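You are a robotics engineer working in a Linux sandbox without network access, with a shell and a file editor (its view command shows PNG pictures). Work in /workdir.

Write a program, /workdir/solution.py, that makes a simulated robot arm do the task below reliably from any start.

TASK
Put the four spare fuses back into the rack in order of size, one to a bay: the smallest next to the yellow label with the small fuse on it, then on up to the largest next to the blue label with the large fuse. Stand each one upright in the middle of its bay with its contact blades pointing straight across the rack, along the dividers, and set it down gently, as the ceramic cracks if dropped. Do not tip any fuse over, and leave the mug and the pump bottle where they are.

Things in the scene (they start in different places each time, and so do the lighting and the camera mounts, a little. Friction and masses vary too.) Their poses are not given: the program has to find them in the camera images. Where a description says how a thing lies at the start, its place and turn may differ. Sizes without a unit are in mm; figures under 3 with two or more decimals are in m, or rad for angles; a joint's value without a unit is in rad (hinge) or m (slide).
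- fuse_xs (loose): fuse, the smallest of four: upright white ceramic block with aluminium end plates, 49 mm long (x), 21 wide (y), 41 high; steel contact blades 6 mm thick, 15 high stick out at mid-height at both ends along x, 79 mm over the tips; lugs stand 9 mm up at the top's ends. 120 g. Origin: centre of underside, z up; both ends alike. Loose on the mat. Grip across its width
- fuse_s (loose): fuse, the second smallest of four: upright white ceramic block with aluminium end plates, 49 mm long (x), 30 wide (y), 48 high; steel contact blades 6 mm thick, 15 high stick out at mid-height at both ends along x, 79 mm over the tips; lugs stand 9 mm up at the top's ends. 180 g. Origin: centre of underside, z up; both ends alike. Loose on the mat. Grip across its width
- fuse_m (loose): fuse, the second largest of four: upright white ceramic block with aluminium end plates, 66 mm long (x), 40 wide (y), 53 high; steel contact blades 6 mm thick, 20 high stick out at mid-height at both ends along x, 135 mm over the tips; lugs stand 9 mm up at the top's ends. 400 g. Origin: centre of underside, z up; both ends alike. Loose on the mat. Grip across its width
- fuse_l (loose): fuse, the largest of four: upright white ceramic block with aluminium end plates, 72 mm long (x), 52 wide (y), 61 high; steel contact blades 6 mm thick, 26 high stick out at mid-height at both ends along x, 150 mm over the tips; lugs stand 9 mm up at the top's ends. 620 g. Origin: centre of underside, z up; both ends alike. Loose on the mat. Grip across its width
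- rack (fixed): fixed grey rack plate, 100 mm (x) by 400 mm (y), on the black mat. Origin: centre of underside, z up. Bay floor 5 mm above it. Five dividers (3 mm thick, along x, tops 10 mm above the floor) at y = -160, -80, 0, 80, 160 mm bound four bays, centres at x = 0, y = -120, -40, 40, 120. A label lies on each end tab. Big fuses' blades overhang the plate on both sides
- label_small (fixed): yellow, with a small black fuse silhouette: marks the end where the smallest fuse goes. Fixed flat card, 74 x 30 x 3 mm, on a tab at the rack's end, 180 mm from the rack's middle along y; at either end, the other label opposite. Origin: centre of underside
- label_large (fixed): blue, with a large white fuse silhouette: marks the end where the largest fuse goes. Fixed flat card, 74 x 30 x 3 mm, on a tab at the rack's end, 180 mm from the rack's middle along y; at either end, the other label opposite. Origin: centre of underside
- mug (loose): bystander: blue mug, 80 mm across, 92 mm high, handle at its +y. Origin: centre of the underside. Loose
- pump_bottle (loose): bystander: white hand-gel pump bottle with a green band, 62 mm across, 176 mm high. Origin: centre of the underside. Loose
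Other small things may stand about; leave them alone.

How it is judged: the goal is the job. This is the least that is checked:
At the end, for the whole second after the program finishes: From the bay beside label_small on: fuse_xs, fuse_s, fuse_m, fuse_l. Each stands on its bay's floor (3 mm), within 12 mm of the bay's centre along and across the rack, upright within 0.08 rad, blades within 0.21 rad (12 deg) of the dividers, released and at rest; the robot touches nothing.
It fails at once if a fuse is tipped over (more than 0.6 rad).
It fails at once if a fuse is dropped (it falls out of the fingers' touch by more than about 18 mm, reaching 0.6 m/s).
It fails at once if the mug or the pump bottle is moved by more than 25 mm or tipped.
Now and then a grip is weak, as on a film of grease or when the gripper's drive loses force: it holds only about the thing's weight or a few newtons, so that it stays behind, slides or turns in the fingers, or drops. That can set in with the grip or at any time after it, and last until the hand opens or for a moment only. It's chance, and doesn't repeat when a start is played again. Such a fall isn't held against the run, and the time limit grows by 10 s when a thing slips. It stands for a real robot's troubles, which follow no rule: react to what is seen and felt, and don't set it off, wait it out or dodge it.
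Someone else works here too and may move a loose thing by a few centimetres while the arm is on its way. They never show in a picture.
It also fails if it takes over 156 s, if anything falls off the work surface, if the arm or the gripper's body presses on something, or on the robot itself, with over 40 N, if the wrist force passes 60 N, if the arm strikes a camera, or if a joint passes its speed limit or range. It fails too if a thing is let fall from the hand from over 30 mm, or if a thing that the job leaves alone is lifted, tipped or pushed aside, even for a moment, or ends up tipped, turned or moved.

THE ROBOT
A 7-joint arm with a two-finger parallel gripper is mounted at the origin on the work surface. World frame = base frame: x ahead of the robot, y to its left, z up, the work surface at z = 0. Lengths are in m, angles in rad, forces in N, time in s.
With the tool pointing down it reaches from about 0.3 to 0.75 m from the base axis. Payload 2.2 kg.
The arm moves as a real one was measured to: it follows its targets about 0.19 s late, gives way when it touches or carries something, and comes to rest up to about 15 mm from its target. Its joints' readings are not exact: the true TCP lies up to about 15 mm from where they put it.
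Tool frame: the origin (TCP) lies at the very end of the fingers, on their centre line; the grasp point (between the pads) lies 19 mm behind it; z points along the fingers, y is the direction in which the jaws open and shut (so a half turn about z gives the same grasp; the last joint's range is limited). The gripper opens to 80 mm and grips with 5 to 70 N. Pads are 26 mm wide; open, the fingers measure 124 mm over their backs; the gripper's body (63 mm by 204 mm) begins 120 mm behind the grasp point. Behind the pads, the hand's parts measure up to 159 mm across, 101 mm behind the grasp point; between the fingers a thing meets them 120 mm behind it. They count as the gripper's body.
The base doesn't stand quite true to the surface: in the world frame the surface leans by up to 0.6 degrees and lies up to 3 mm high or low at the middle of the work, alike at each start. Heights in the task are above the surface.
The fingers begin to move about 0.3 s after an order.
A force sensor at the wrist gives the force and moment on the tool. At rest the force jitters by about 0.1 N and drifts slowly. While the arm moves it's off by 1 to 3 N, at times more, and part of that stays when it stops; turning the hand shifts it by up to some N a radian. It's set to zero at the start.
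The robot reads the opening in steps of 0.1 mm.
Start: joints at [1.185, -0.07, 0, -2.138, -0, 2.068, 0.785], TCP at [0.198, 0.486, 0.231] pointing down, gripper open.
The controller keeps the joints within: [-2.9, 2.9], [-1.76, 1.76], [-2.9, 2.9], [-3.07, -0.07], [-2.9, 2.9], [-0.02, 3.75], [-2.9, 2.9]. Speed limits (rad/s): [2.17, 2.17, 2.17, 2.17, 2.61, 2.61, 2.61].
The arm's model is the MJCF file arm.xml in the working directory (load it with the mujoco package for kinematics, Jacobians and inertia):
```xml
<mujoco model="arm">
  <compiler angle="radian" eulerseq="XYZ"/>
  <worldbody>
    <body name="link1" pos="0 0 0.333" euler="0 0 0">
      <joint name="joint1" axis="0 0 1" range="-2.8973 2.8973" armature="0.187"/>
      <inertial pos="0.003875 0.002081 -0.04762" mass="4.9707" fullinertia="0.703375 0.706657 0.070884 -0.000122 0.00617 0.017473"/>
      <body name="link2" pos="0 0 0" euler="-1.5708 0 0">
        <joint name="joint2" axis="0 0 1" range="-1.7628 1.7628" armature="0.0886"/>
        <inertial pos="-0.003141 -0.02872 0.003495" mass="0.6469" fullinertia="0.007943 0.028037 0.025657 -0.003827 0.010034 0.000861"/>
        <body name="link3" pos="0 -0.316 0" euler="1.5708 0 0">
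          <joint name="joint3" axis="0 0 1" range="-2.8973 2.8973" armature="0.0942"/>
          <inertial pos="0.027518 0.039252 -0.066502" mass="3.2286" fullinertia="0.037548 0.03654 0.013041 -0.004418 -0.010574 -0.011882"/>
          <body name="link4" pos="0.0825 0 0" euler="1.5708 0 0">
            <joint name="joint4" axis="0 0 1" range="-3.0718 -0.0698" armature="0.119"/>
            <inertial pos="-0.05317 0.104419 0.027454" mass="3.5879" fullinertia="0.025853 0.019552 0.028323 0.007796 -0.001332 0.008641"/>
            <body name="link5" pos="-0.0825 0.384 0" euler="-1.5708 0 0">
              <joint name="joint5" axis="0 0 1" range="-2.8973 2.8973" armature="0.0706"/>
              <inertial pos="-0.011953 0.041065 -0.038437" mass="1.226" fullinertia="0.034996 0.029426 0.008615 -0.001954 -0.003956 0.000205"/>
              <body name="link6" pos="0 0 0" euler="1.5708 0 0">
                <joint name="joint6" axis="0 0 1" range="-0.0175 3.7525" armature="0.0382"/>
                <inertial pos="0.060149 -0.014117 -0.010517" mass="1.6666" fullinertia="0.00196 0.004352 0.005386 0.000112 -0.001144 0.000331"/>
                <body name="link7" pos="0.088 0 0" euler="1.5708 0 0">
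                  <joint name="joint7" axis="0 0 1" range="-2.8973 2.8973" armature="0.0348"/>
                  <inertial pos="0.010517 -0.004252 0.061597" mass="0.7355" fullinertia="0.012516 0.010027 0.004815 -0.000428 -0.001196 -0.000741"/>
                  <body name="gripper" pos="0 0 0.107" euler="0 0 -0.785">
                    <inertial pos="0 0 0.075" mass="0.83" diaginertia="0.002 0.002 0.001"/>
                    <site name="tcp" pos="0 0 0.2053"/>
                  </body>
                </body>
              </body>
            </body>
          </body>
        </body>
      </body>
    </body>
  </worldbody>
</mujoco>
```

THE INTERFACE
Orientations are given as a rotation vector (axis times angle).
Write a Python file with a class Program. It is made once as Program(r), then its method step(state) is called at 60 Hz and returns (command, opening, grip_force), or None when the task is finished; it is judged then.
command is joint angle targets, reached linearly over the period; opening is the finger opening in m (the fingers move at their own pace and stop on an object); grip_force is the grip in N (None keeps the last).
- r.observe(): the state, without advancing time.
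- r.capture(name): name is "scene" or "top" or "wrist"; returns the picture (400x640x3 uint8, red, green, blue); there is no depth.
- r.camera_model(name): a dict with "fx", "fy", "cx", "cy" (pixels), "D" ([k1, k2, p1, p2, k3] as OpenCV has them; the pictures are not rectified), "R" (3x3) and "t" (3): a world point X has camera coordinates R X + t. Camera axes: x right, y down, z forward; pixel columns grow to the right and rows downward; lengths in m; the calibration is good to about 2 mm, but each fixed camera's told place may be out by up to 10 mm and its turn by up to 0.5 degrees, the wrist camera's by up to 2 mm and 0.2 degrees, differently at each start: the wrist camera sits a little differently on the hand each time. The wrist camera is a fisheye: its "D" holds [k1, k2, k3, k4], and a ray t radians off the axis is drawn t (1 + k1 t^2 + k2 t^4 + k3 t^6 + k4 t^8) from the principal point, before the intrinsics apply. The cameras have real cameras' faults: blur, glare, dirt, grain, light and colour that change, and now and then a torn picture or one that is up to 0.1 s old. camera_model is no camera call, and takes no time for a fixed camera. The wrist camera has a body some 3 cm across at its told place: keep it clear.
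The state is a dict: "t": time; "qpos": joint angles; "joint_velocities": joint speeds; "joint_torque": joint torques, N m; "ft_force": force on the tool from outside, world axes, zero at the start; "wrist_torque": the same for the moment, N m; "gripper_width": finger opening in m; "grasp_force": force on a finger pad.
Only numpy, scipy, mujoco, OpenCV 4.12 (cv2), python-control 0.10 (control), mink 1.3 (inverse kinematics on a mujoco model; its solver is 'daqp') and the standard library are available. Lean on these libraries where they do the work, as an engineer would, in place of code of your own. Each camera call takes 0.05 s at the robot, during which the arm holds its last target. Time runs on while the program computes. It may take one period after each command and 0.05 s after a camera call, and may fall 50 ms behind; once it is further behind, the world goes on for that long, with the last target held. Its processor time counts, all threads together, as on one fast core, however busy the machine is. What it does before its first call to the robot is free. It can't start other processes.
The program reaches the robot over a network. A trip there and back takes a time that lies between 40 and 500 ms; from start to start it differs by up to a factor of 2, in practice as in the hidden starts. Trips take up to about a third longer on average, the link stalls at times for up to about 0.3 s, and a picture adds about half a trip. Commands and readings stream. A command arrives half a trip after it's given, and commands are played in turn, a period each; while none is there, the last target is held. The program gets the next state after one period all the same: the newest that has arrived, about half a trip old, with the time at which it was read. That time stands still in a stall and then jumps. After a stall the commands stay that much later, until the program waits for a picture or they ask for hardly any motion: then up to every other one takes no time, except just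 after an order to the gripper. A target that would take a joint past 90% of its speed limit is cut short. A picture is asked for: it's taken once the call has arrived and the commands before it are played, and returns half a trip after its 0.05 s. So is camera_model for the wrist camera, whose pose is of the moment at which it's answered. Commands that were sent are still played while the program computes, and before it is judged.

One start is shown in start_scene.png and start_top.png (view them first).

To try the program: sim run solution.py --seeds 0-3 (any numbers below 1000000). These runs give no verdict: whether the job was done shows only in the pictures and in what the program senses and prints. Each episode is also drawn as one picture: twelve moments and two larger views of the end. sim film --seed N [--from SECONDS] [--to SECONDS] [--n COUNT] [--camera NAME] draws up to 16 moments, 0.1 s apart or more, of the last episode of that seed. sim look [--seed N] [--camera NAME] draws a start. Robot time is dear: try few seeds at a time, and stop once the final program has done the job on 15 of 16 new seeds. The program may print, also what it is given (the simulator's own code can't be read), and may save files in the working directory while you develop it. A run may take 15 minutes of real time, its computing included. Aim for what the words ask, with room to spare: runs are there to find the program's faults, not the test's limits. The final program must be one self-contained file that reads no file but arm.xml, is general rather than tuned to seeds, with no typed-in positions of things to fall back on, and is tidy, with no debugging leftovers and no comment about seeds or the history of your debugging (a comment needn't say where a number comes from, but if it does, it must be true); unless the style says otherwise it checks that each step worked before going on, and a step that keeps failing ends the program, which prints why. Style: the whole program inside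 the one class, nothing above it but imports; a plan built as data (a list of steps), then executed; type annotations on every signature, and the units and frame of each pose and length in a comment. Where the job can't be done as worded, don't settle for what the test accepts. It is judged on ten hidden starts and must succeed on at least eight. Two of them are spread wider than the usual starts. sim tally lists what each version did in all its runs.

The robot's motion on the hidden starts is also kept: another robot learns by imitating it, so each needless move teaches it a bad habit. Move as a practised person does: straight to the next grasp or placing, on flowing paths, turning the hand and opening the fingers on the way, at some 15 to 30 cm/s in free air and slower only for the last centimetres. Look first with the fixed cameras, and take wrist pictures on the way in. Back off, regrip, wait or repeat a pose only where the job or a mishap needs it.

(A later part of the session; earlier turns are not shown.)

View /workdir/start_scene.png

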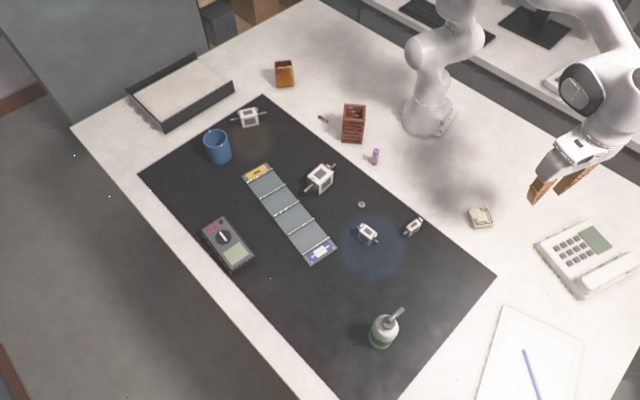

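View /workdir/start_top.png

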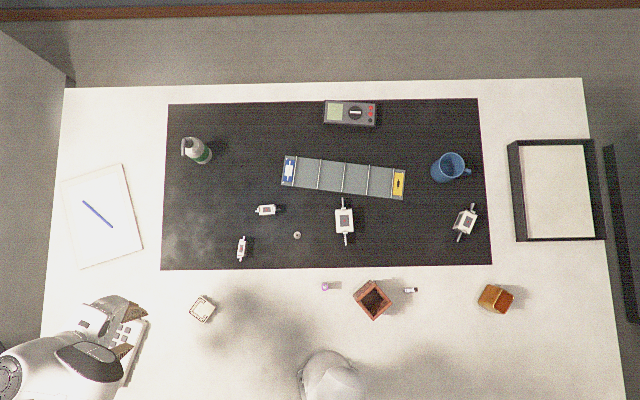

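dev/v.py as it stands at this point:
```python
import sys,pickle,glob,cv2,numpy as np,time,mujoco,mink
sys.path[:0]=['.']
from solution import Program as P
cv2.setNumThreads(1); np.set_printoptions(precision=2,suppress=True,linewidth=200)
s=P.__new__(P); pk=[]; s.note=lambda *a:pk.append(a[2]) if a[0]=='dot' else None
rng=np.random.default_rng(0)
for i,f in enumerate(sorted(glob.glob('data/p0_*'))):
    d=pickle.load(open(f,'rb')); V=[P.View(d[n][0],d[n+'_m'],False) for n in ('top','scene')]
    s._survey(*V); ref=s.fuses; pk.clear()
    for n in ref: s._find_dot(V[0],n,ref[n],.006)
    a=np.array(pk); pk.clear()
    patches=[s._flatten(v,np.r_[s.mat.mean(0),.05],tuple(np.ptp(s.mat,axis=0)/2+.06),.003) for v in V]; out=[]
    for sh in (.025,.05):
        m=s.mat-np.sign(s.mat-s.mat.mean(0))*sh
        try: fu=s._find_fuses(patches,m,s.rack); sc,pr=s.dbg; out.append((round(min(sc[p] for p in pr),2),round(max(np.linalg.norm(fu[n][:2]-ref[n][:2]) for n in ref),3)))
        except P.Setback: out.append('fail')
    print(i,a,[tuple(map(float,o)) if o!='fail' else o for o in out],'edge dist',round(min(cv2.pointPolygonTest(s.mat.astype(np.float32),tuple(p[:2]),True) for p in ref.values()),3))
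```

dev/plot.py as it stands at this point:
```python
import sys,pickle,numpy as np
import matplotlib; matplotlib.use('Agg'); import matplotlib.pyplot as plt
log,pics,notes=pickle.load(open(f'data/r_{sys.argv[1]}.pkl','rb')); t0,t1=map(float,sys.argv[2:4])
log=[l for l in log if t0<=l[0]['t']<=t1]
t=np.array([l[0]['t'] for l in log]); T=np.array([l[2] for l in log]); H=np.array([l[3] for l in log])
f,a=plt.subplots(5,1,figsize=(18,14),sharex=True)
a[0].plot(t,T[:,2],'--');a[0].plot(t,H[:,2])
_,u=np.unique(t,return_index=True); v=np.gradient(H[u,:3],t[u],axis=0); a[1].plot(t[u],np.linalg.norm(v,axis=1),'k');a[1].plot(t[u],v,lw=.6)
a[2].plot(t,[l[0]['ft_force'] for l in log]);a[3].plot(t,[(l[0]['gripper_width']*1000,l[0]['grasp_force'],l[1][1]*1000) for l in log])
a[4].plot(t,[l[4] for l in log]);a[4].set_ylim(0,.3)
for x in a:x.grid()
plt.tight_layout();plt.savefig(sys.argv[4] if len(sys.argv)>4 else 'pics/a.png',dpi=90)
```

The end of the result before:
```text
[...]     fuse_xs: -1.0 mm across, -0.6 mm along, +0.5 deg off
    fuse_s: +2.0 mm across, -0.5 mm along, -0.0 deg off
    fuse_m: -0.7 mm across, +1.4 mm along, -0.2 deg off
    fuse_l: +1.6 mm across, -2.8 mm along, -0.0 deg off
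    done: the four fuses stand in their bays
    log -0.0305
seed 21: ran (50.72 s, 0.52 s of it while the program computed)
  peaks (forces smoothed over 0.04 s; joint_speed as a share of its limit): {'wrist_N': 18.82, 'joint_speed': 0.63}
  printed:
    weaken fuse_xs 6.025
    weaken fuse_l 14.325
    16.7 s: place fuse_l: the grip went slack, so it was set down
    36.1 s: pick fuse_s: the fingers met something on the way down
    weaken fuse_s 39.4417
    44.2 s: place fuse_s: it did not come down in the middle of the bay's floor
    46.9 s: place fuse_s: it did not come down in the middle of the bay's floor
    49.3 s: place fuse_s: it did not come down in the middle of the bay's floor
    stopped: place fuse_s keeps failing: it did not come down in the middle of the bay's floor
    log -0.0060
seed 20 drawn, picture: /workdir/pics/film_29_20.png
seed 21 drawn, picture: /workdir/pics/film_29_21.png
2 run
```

```bash
cd /workdir; cat data/r_-0.0060.txt | tail -32; python dev/plot.py -0.0060 32 50; cat > dev/pics.py <<'E'
import sys,pickle,cv2,numpy as np
log,pics,notes=pickle.load(open(f'data/r_{sys.argv[1]}.pkl','rb')); t0,t1=map(float,sys.argv[2:4]); ims=[]
for v,sn in pics[2:]:
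    if not isinstance(sn,str) and t0<=sn['t']<=t1:
        im=cv2.resize(v[0][100:330,160:480],None,fx=2,fy=2,interpolation=cv2.INTER_CUBIC); cv2.putText(im,f"{sn['t']:.1f}",(5,25),0,.8,(255,0,0),2); ims.append(im)
while len(ims)%3: ims.append(ims[0]*0)
cv2.imwrite('pics/b.png',np.vstack([np.hstack(ims[i:i+3]) for i in range(0,len(ims),3)])[...,::-1])
E
python dev/pics.py -0.0060 32 50
```

View /workdir/pics/a.png

View /workdir/pics/b.png

```text
12.61 grasp fuse_l [ 0.5341 -0.0379  0.0302  0.      0.     -1.6506] 0.08
14.32 gripped fuse_l 0.050432 44.7 err [-0.0012 -0.0019 -0.0016 -0.0002 -0.0005 -0.0036] inhand [-0.002   0.     -0.0184  0.      0.0007  0.    ] F [-0.3702 -1.9078  0.1125]
16.13 down: hand-goal [-0.0019 -0.0018  0.0007 -0.0025  0.0002 -0.003 ] F [-2.545  -2.0509 -1.0113]
16.70 PICK fuse_l
16.70 grasp fuse_l [ 0.5342 -0.0359  0.0302  0.      0.     -1.6506] 0.08
17.94 PIC 0.24 err [ 0.0015 -0.0023  0.003   0.0002 -0.0002 -0.0015] v 0.009
17.94 grasp fuse_l [ 0.5321 -0.0378  0.0312  0.      0.     -1.6505] 0.08
19.67 gripped fuse_l 0.050432 44.7 err [-0.0012 -0.0001 -0.0016 -0.0009 -0.0005 -0.0015] inhand [-0.0003  0.     -0.0184  0.      0.0007  0.    ] F [-0.3398 -1.8701 -0.3214]
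22.11 PIC 0.18 err [-0.004  -0.0001 -0.0037 -0.0002  0.0043 -0.0068] v 0.048
23.45 down: hand-goal [-0.0033 -0.0017  0.0021  0.001  -0.0002 -0.003 ] F [-0.4452 -0.4113 -2.6055]
23.98 PICK fuse_m
23.98 grasp fuse_m [0.5307 0.1453 0.0303 0.     0.     0.7679] 0.08
25.95 PIC 0.2 err [ 0.0015  0.0011 -0.0021  0.002   0.0029 -0.0045] v 0.025
25.95 grasp fuse_m [0.5275 0.1514 0.0291 0.     0.     0.7957] 0.08
27.77 gripped fuse_m 0.038144 45.5 err [-0.0012 -0.0009 -0.0015  0.0012  0.0005 -0.0019] inhand [ 0.0015  0.     -0.0165  0.     -0.001   0.    ] F [-0.4354 -2.3907  2.4282]
29.95 PIC 0.21 err [-0.0041 -0.0032 -0.0037 -0.0016  0.0036 -0.0012] v 0.013
31.52 down: hand-goal [ 0.0009 -0.0021  0.0002 -0.0009 -0.0041 -0.0012] F [-0.7736 -0.5387  0.2443]
32.04 PICK fuse_s
32.04 grasp fuse_s [ 0.5923 -0.4228  0.0299  0.      0.     -1.4661] 0.052
35.02 PIC 0.18 err [-0.0065  0.0017 -0.0042 -0.0072  0.0031  0.0001] v 0.019
35.02 grasp fuse_s [ 0.5855 -0.4135  0.0319  0.      0.4    -1.5004] 0.052
36.11 PICK fuse_s
36.11 grasp fuse_s [ 0.5855 -0.4135  0.0319  0.      0.4    -1.5004] 0.052
37.47 PIC 0.21 err [-0.0008  0.0025 -0.0034 -0.0117  0.0018 -0.005 ] v 0.007
37.47 grasp fuse_s [ 0.5832 -0.4168  0.0295  0.      0.4    -1.5076] 0.052
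39.05 gripped fuse_s 0.028159999999999998 37.5 err [ 0.0008  0.     -0.0019 -0.0029 -0.0034 -0.0038] inhand [ 0.0132  0.     -0.0125  0.     -0.3978  0.    ] F [-0.8694  0.295   0.0486]
42.79 PIC 0.27 err [ 0.0145  0.0013 -0.005  -0.001   0.0378 -0.0033] v 0.039
44.20 down: hand-goal [ 0.018  -0.0012  0.0008 -0.      0.0383 -0.0013] F [-0.6627  0.0421  2.8628]
45.49 PIC 0.21 err [ 0.019  -0.0013  0.0001 -0.0001  0.0204 -0.0013] v 0.019
46.90 down: hand-goal [ 0.0207 -0.0037  0.0028 -0.0012  0.0262 -0.0033] F [-0.2832 -0.4085  2.2662]
48.19 PIC 0.21 err [ 0.0194 -0.0035  0.0002 -0.0013  0.0211 -0.0036] v 0.022
49.29 down: hand-goal [ 0.0208 -0.0036  0.003  -0.0013  0.0262 -0.0038] F [-0.0283 -0.3788  0.1861]
```

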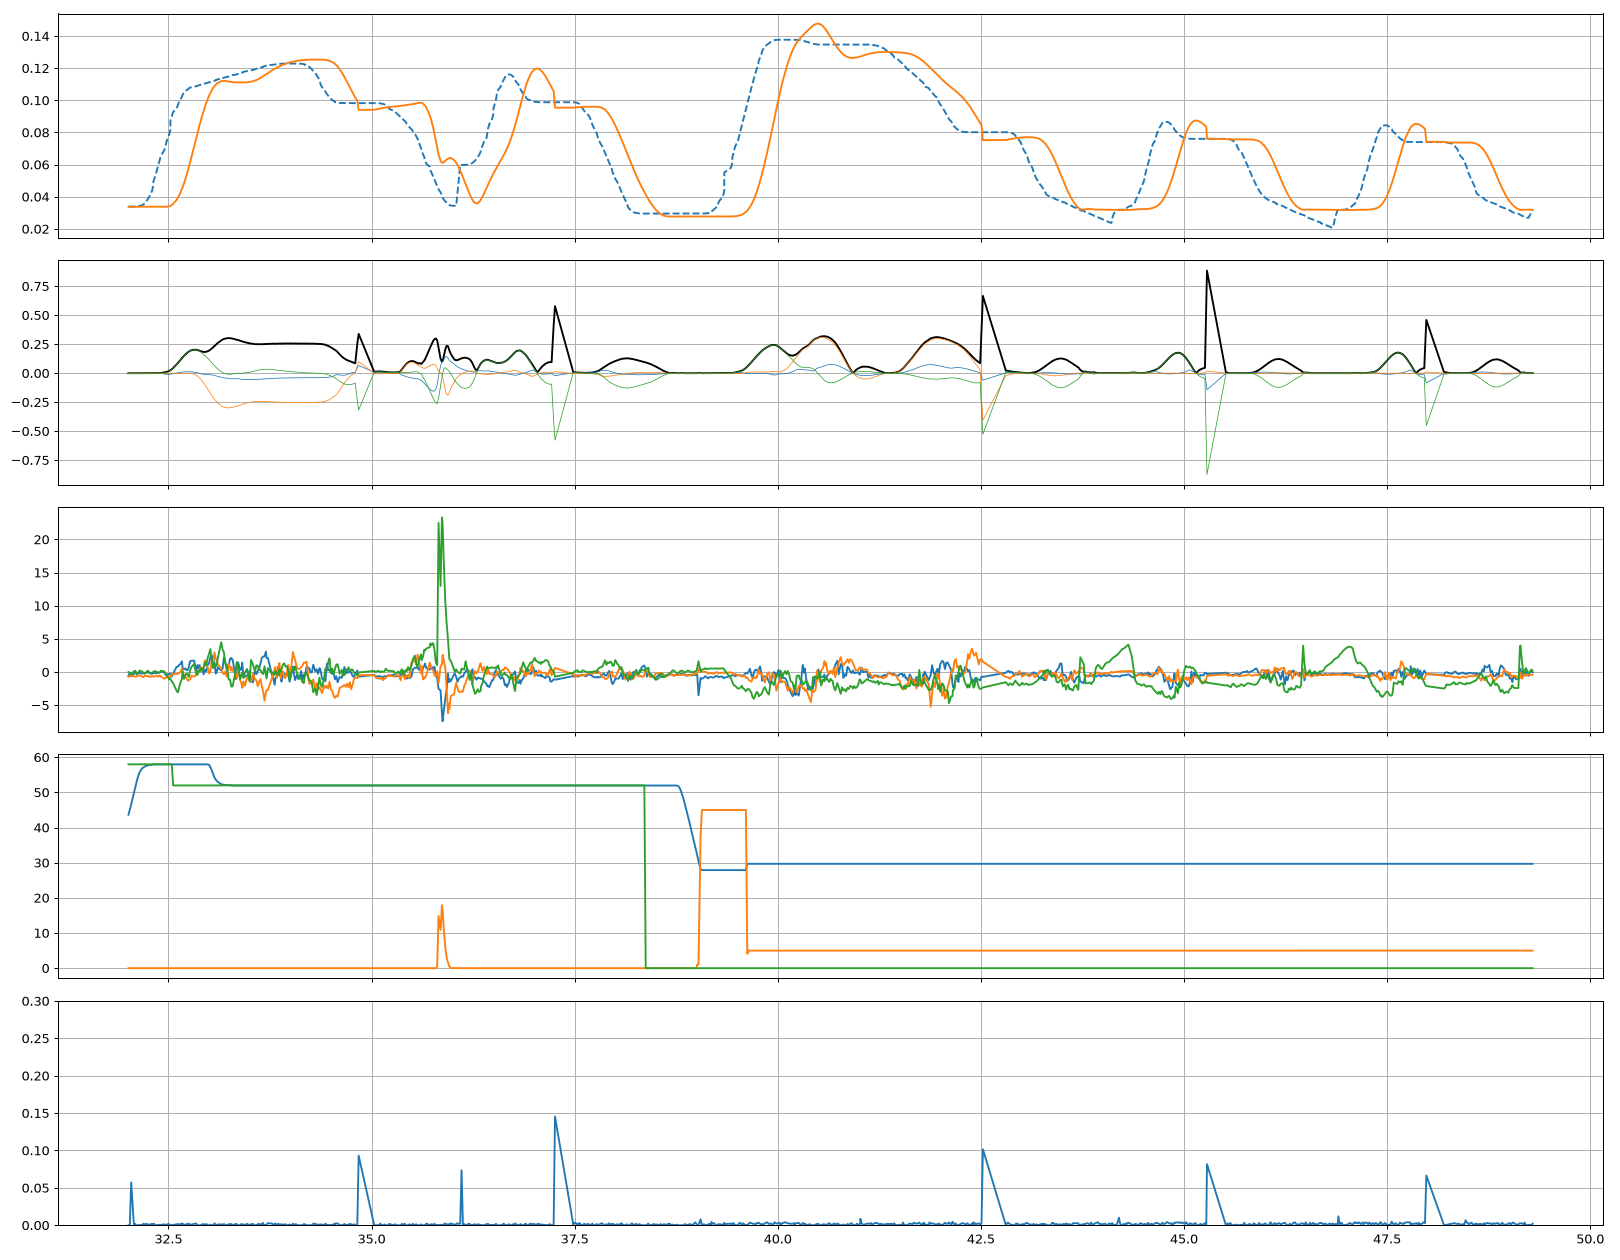

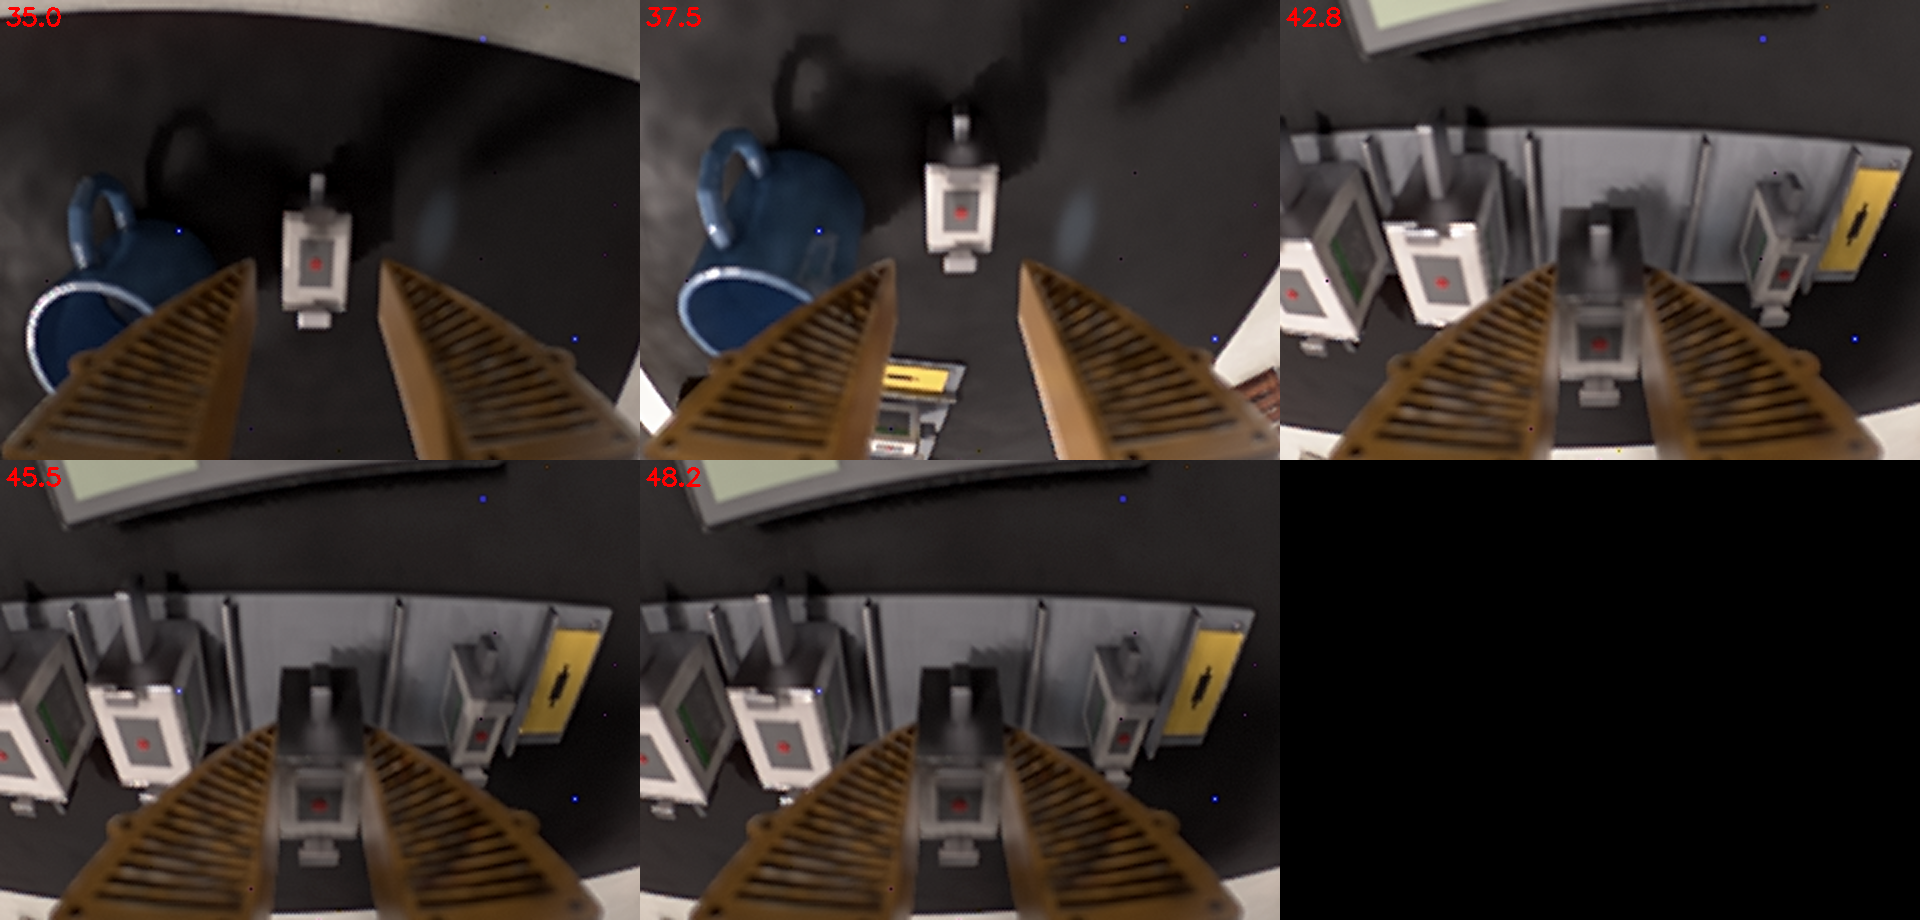

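```bash
cd /workdir; cat > dev/v.py <<'E'
import sys,pickle,glob,cv2,numpy as np,mujoco
np.set_printoptions(precision=3,suppress=True,linewidth=200)
log,pics,notes=pickle.load(open('data/r_-0.0060.pkl','rb'))
M=mujoco.MjModel.from_xml_path('arm.xml');D=mujoco.MjData(M)
T=np.array([l[0]['t'] for l in log])
for t in (30.2,37.6,38.9,42.9,44.1,45.55,46.8):
    st,o,tg,h,_=log[np.searchsorted(T,t)]; D.qpos[:]=o[0]; mujoco.mj_forward(M,D); pc=D.site_xpos[0].copy()
    D.qpos[:]=st['qpos']; mujoco.mj_forward(M,D)
    print(t,tg,pc,h[:3],'\n  q',st['qpos'],'e',o[0]-st['qpos'],'tau',st['joint_torque']-D.qfrc_bias)
E
python dev/v.py
```

```text
30.2 [ 0.65   0.004  0.066  0.     0.001 -0.108] [0.657 0.004 0.075] [0.649 0.002 0.076] 
  q [ 0.005  0.471 -0.002 -1.813  0.     2.282  0.894] e [-0.001  0.002  0.005 -0.005 -0.001  0.035  0.016] tau [ 0.787 -3.856  1.02   2.801  0.017  1.186  0.366]
37.6 [ 0.585 -0.414  0.095  0.     0.4   -1.502] [ 0.588 -0.418  0.097] [ 0.585 -0.411  0.096] 
  q [-0.734  1.192 -0.002 -0.501  0.273  1.397  1.561] e [-0.005 -0.026 -0.001 -0.047  0.007  0.04  -0.026] tau [-0.814 -1.879 -0.092  1.462  0.435  0.703 -0.38 ]
38.9 [ 0.583 -0.417  0.03   0.     0.4   -1.508] [ 0.586 -0.421  0.029] [ 0.584 -0.417  0.028] 
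  q [-0.736  1.186 -0.002 -0.682  0.273  1.575  1.517] e [-0.003 -0.009  0.002 -0.011 -0.002  0.018 -0.019] tau [-0.264 -1.199 -0.022  0.396  0.048  0.729 -0.279]
42.9 [ 0.634 -0.076  0.079  0.     0.398 -0.111] [ 0.657 -0.08   0.084] [ 0.65  -0.076  0.076] 
  q [-0.115  1.423 -0.002 -0.105  0.001  1.096  0.783] e [-0.002  0.013  0.005  0.049 -0.012  0.001 -0.02 ] tau [ 0.049 -1.473  0.273  1.879 -0.397  0.34  -0.324]
44.1 [ 0.632 -0.081  0.024  0.     0.398 -0.121] [ 0.658 -0.085  0.027] [ 0.65  -0.082  0.032] 
  q [-0.125  1.488 -0.002 -0.101  0.001  1.153  0.783] e [-0.002  0.029  0.005  0.045 -0.006  0.019 -0.002] tau [-0.358  1.226  0.302  0.542 -0.104  0.615  0.157]
45.55 [ 0.632 -0.081  0.076 -0.     0.398 -0.121] [ 0.655 -0.084  0.081] [ 0.651 -0.082  0.076] 
  q [-0.125  1.442 -0.002 -0.07   0.001  1.093  0.783] e [-0.002 -0.006  0.002  0.004 -0.003  0.008 -0.006] tau [-0.183 -1.997  0.065  1.063 -0.089  0.398 -0.021]
46.8 [ 0.631 -0.078  0.021 -0.     0.398 -0.121] [ 0.658 -0.079  0.024] [ 0.652 -0.081  0.032] 
  q [-0.123  1.501 -0.002 -0.076  0.001  1.153  0.785] e [0.002 0.015 0.001 0.01  0.004 0.024 0.01 ] tau [ 0.723  0.83   0.283 -0.079  0.362  0.562  0.334]
```

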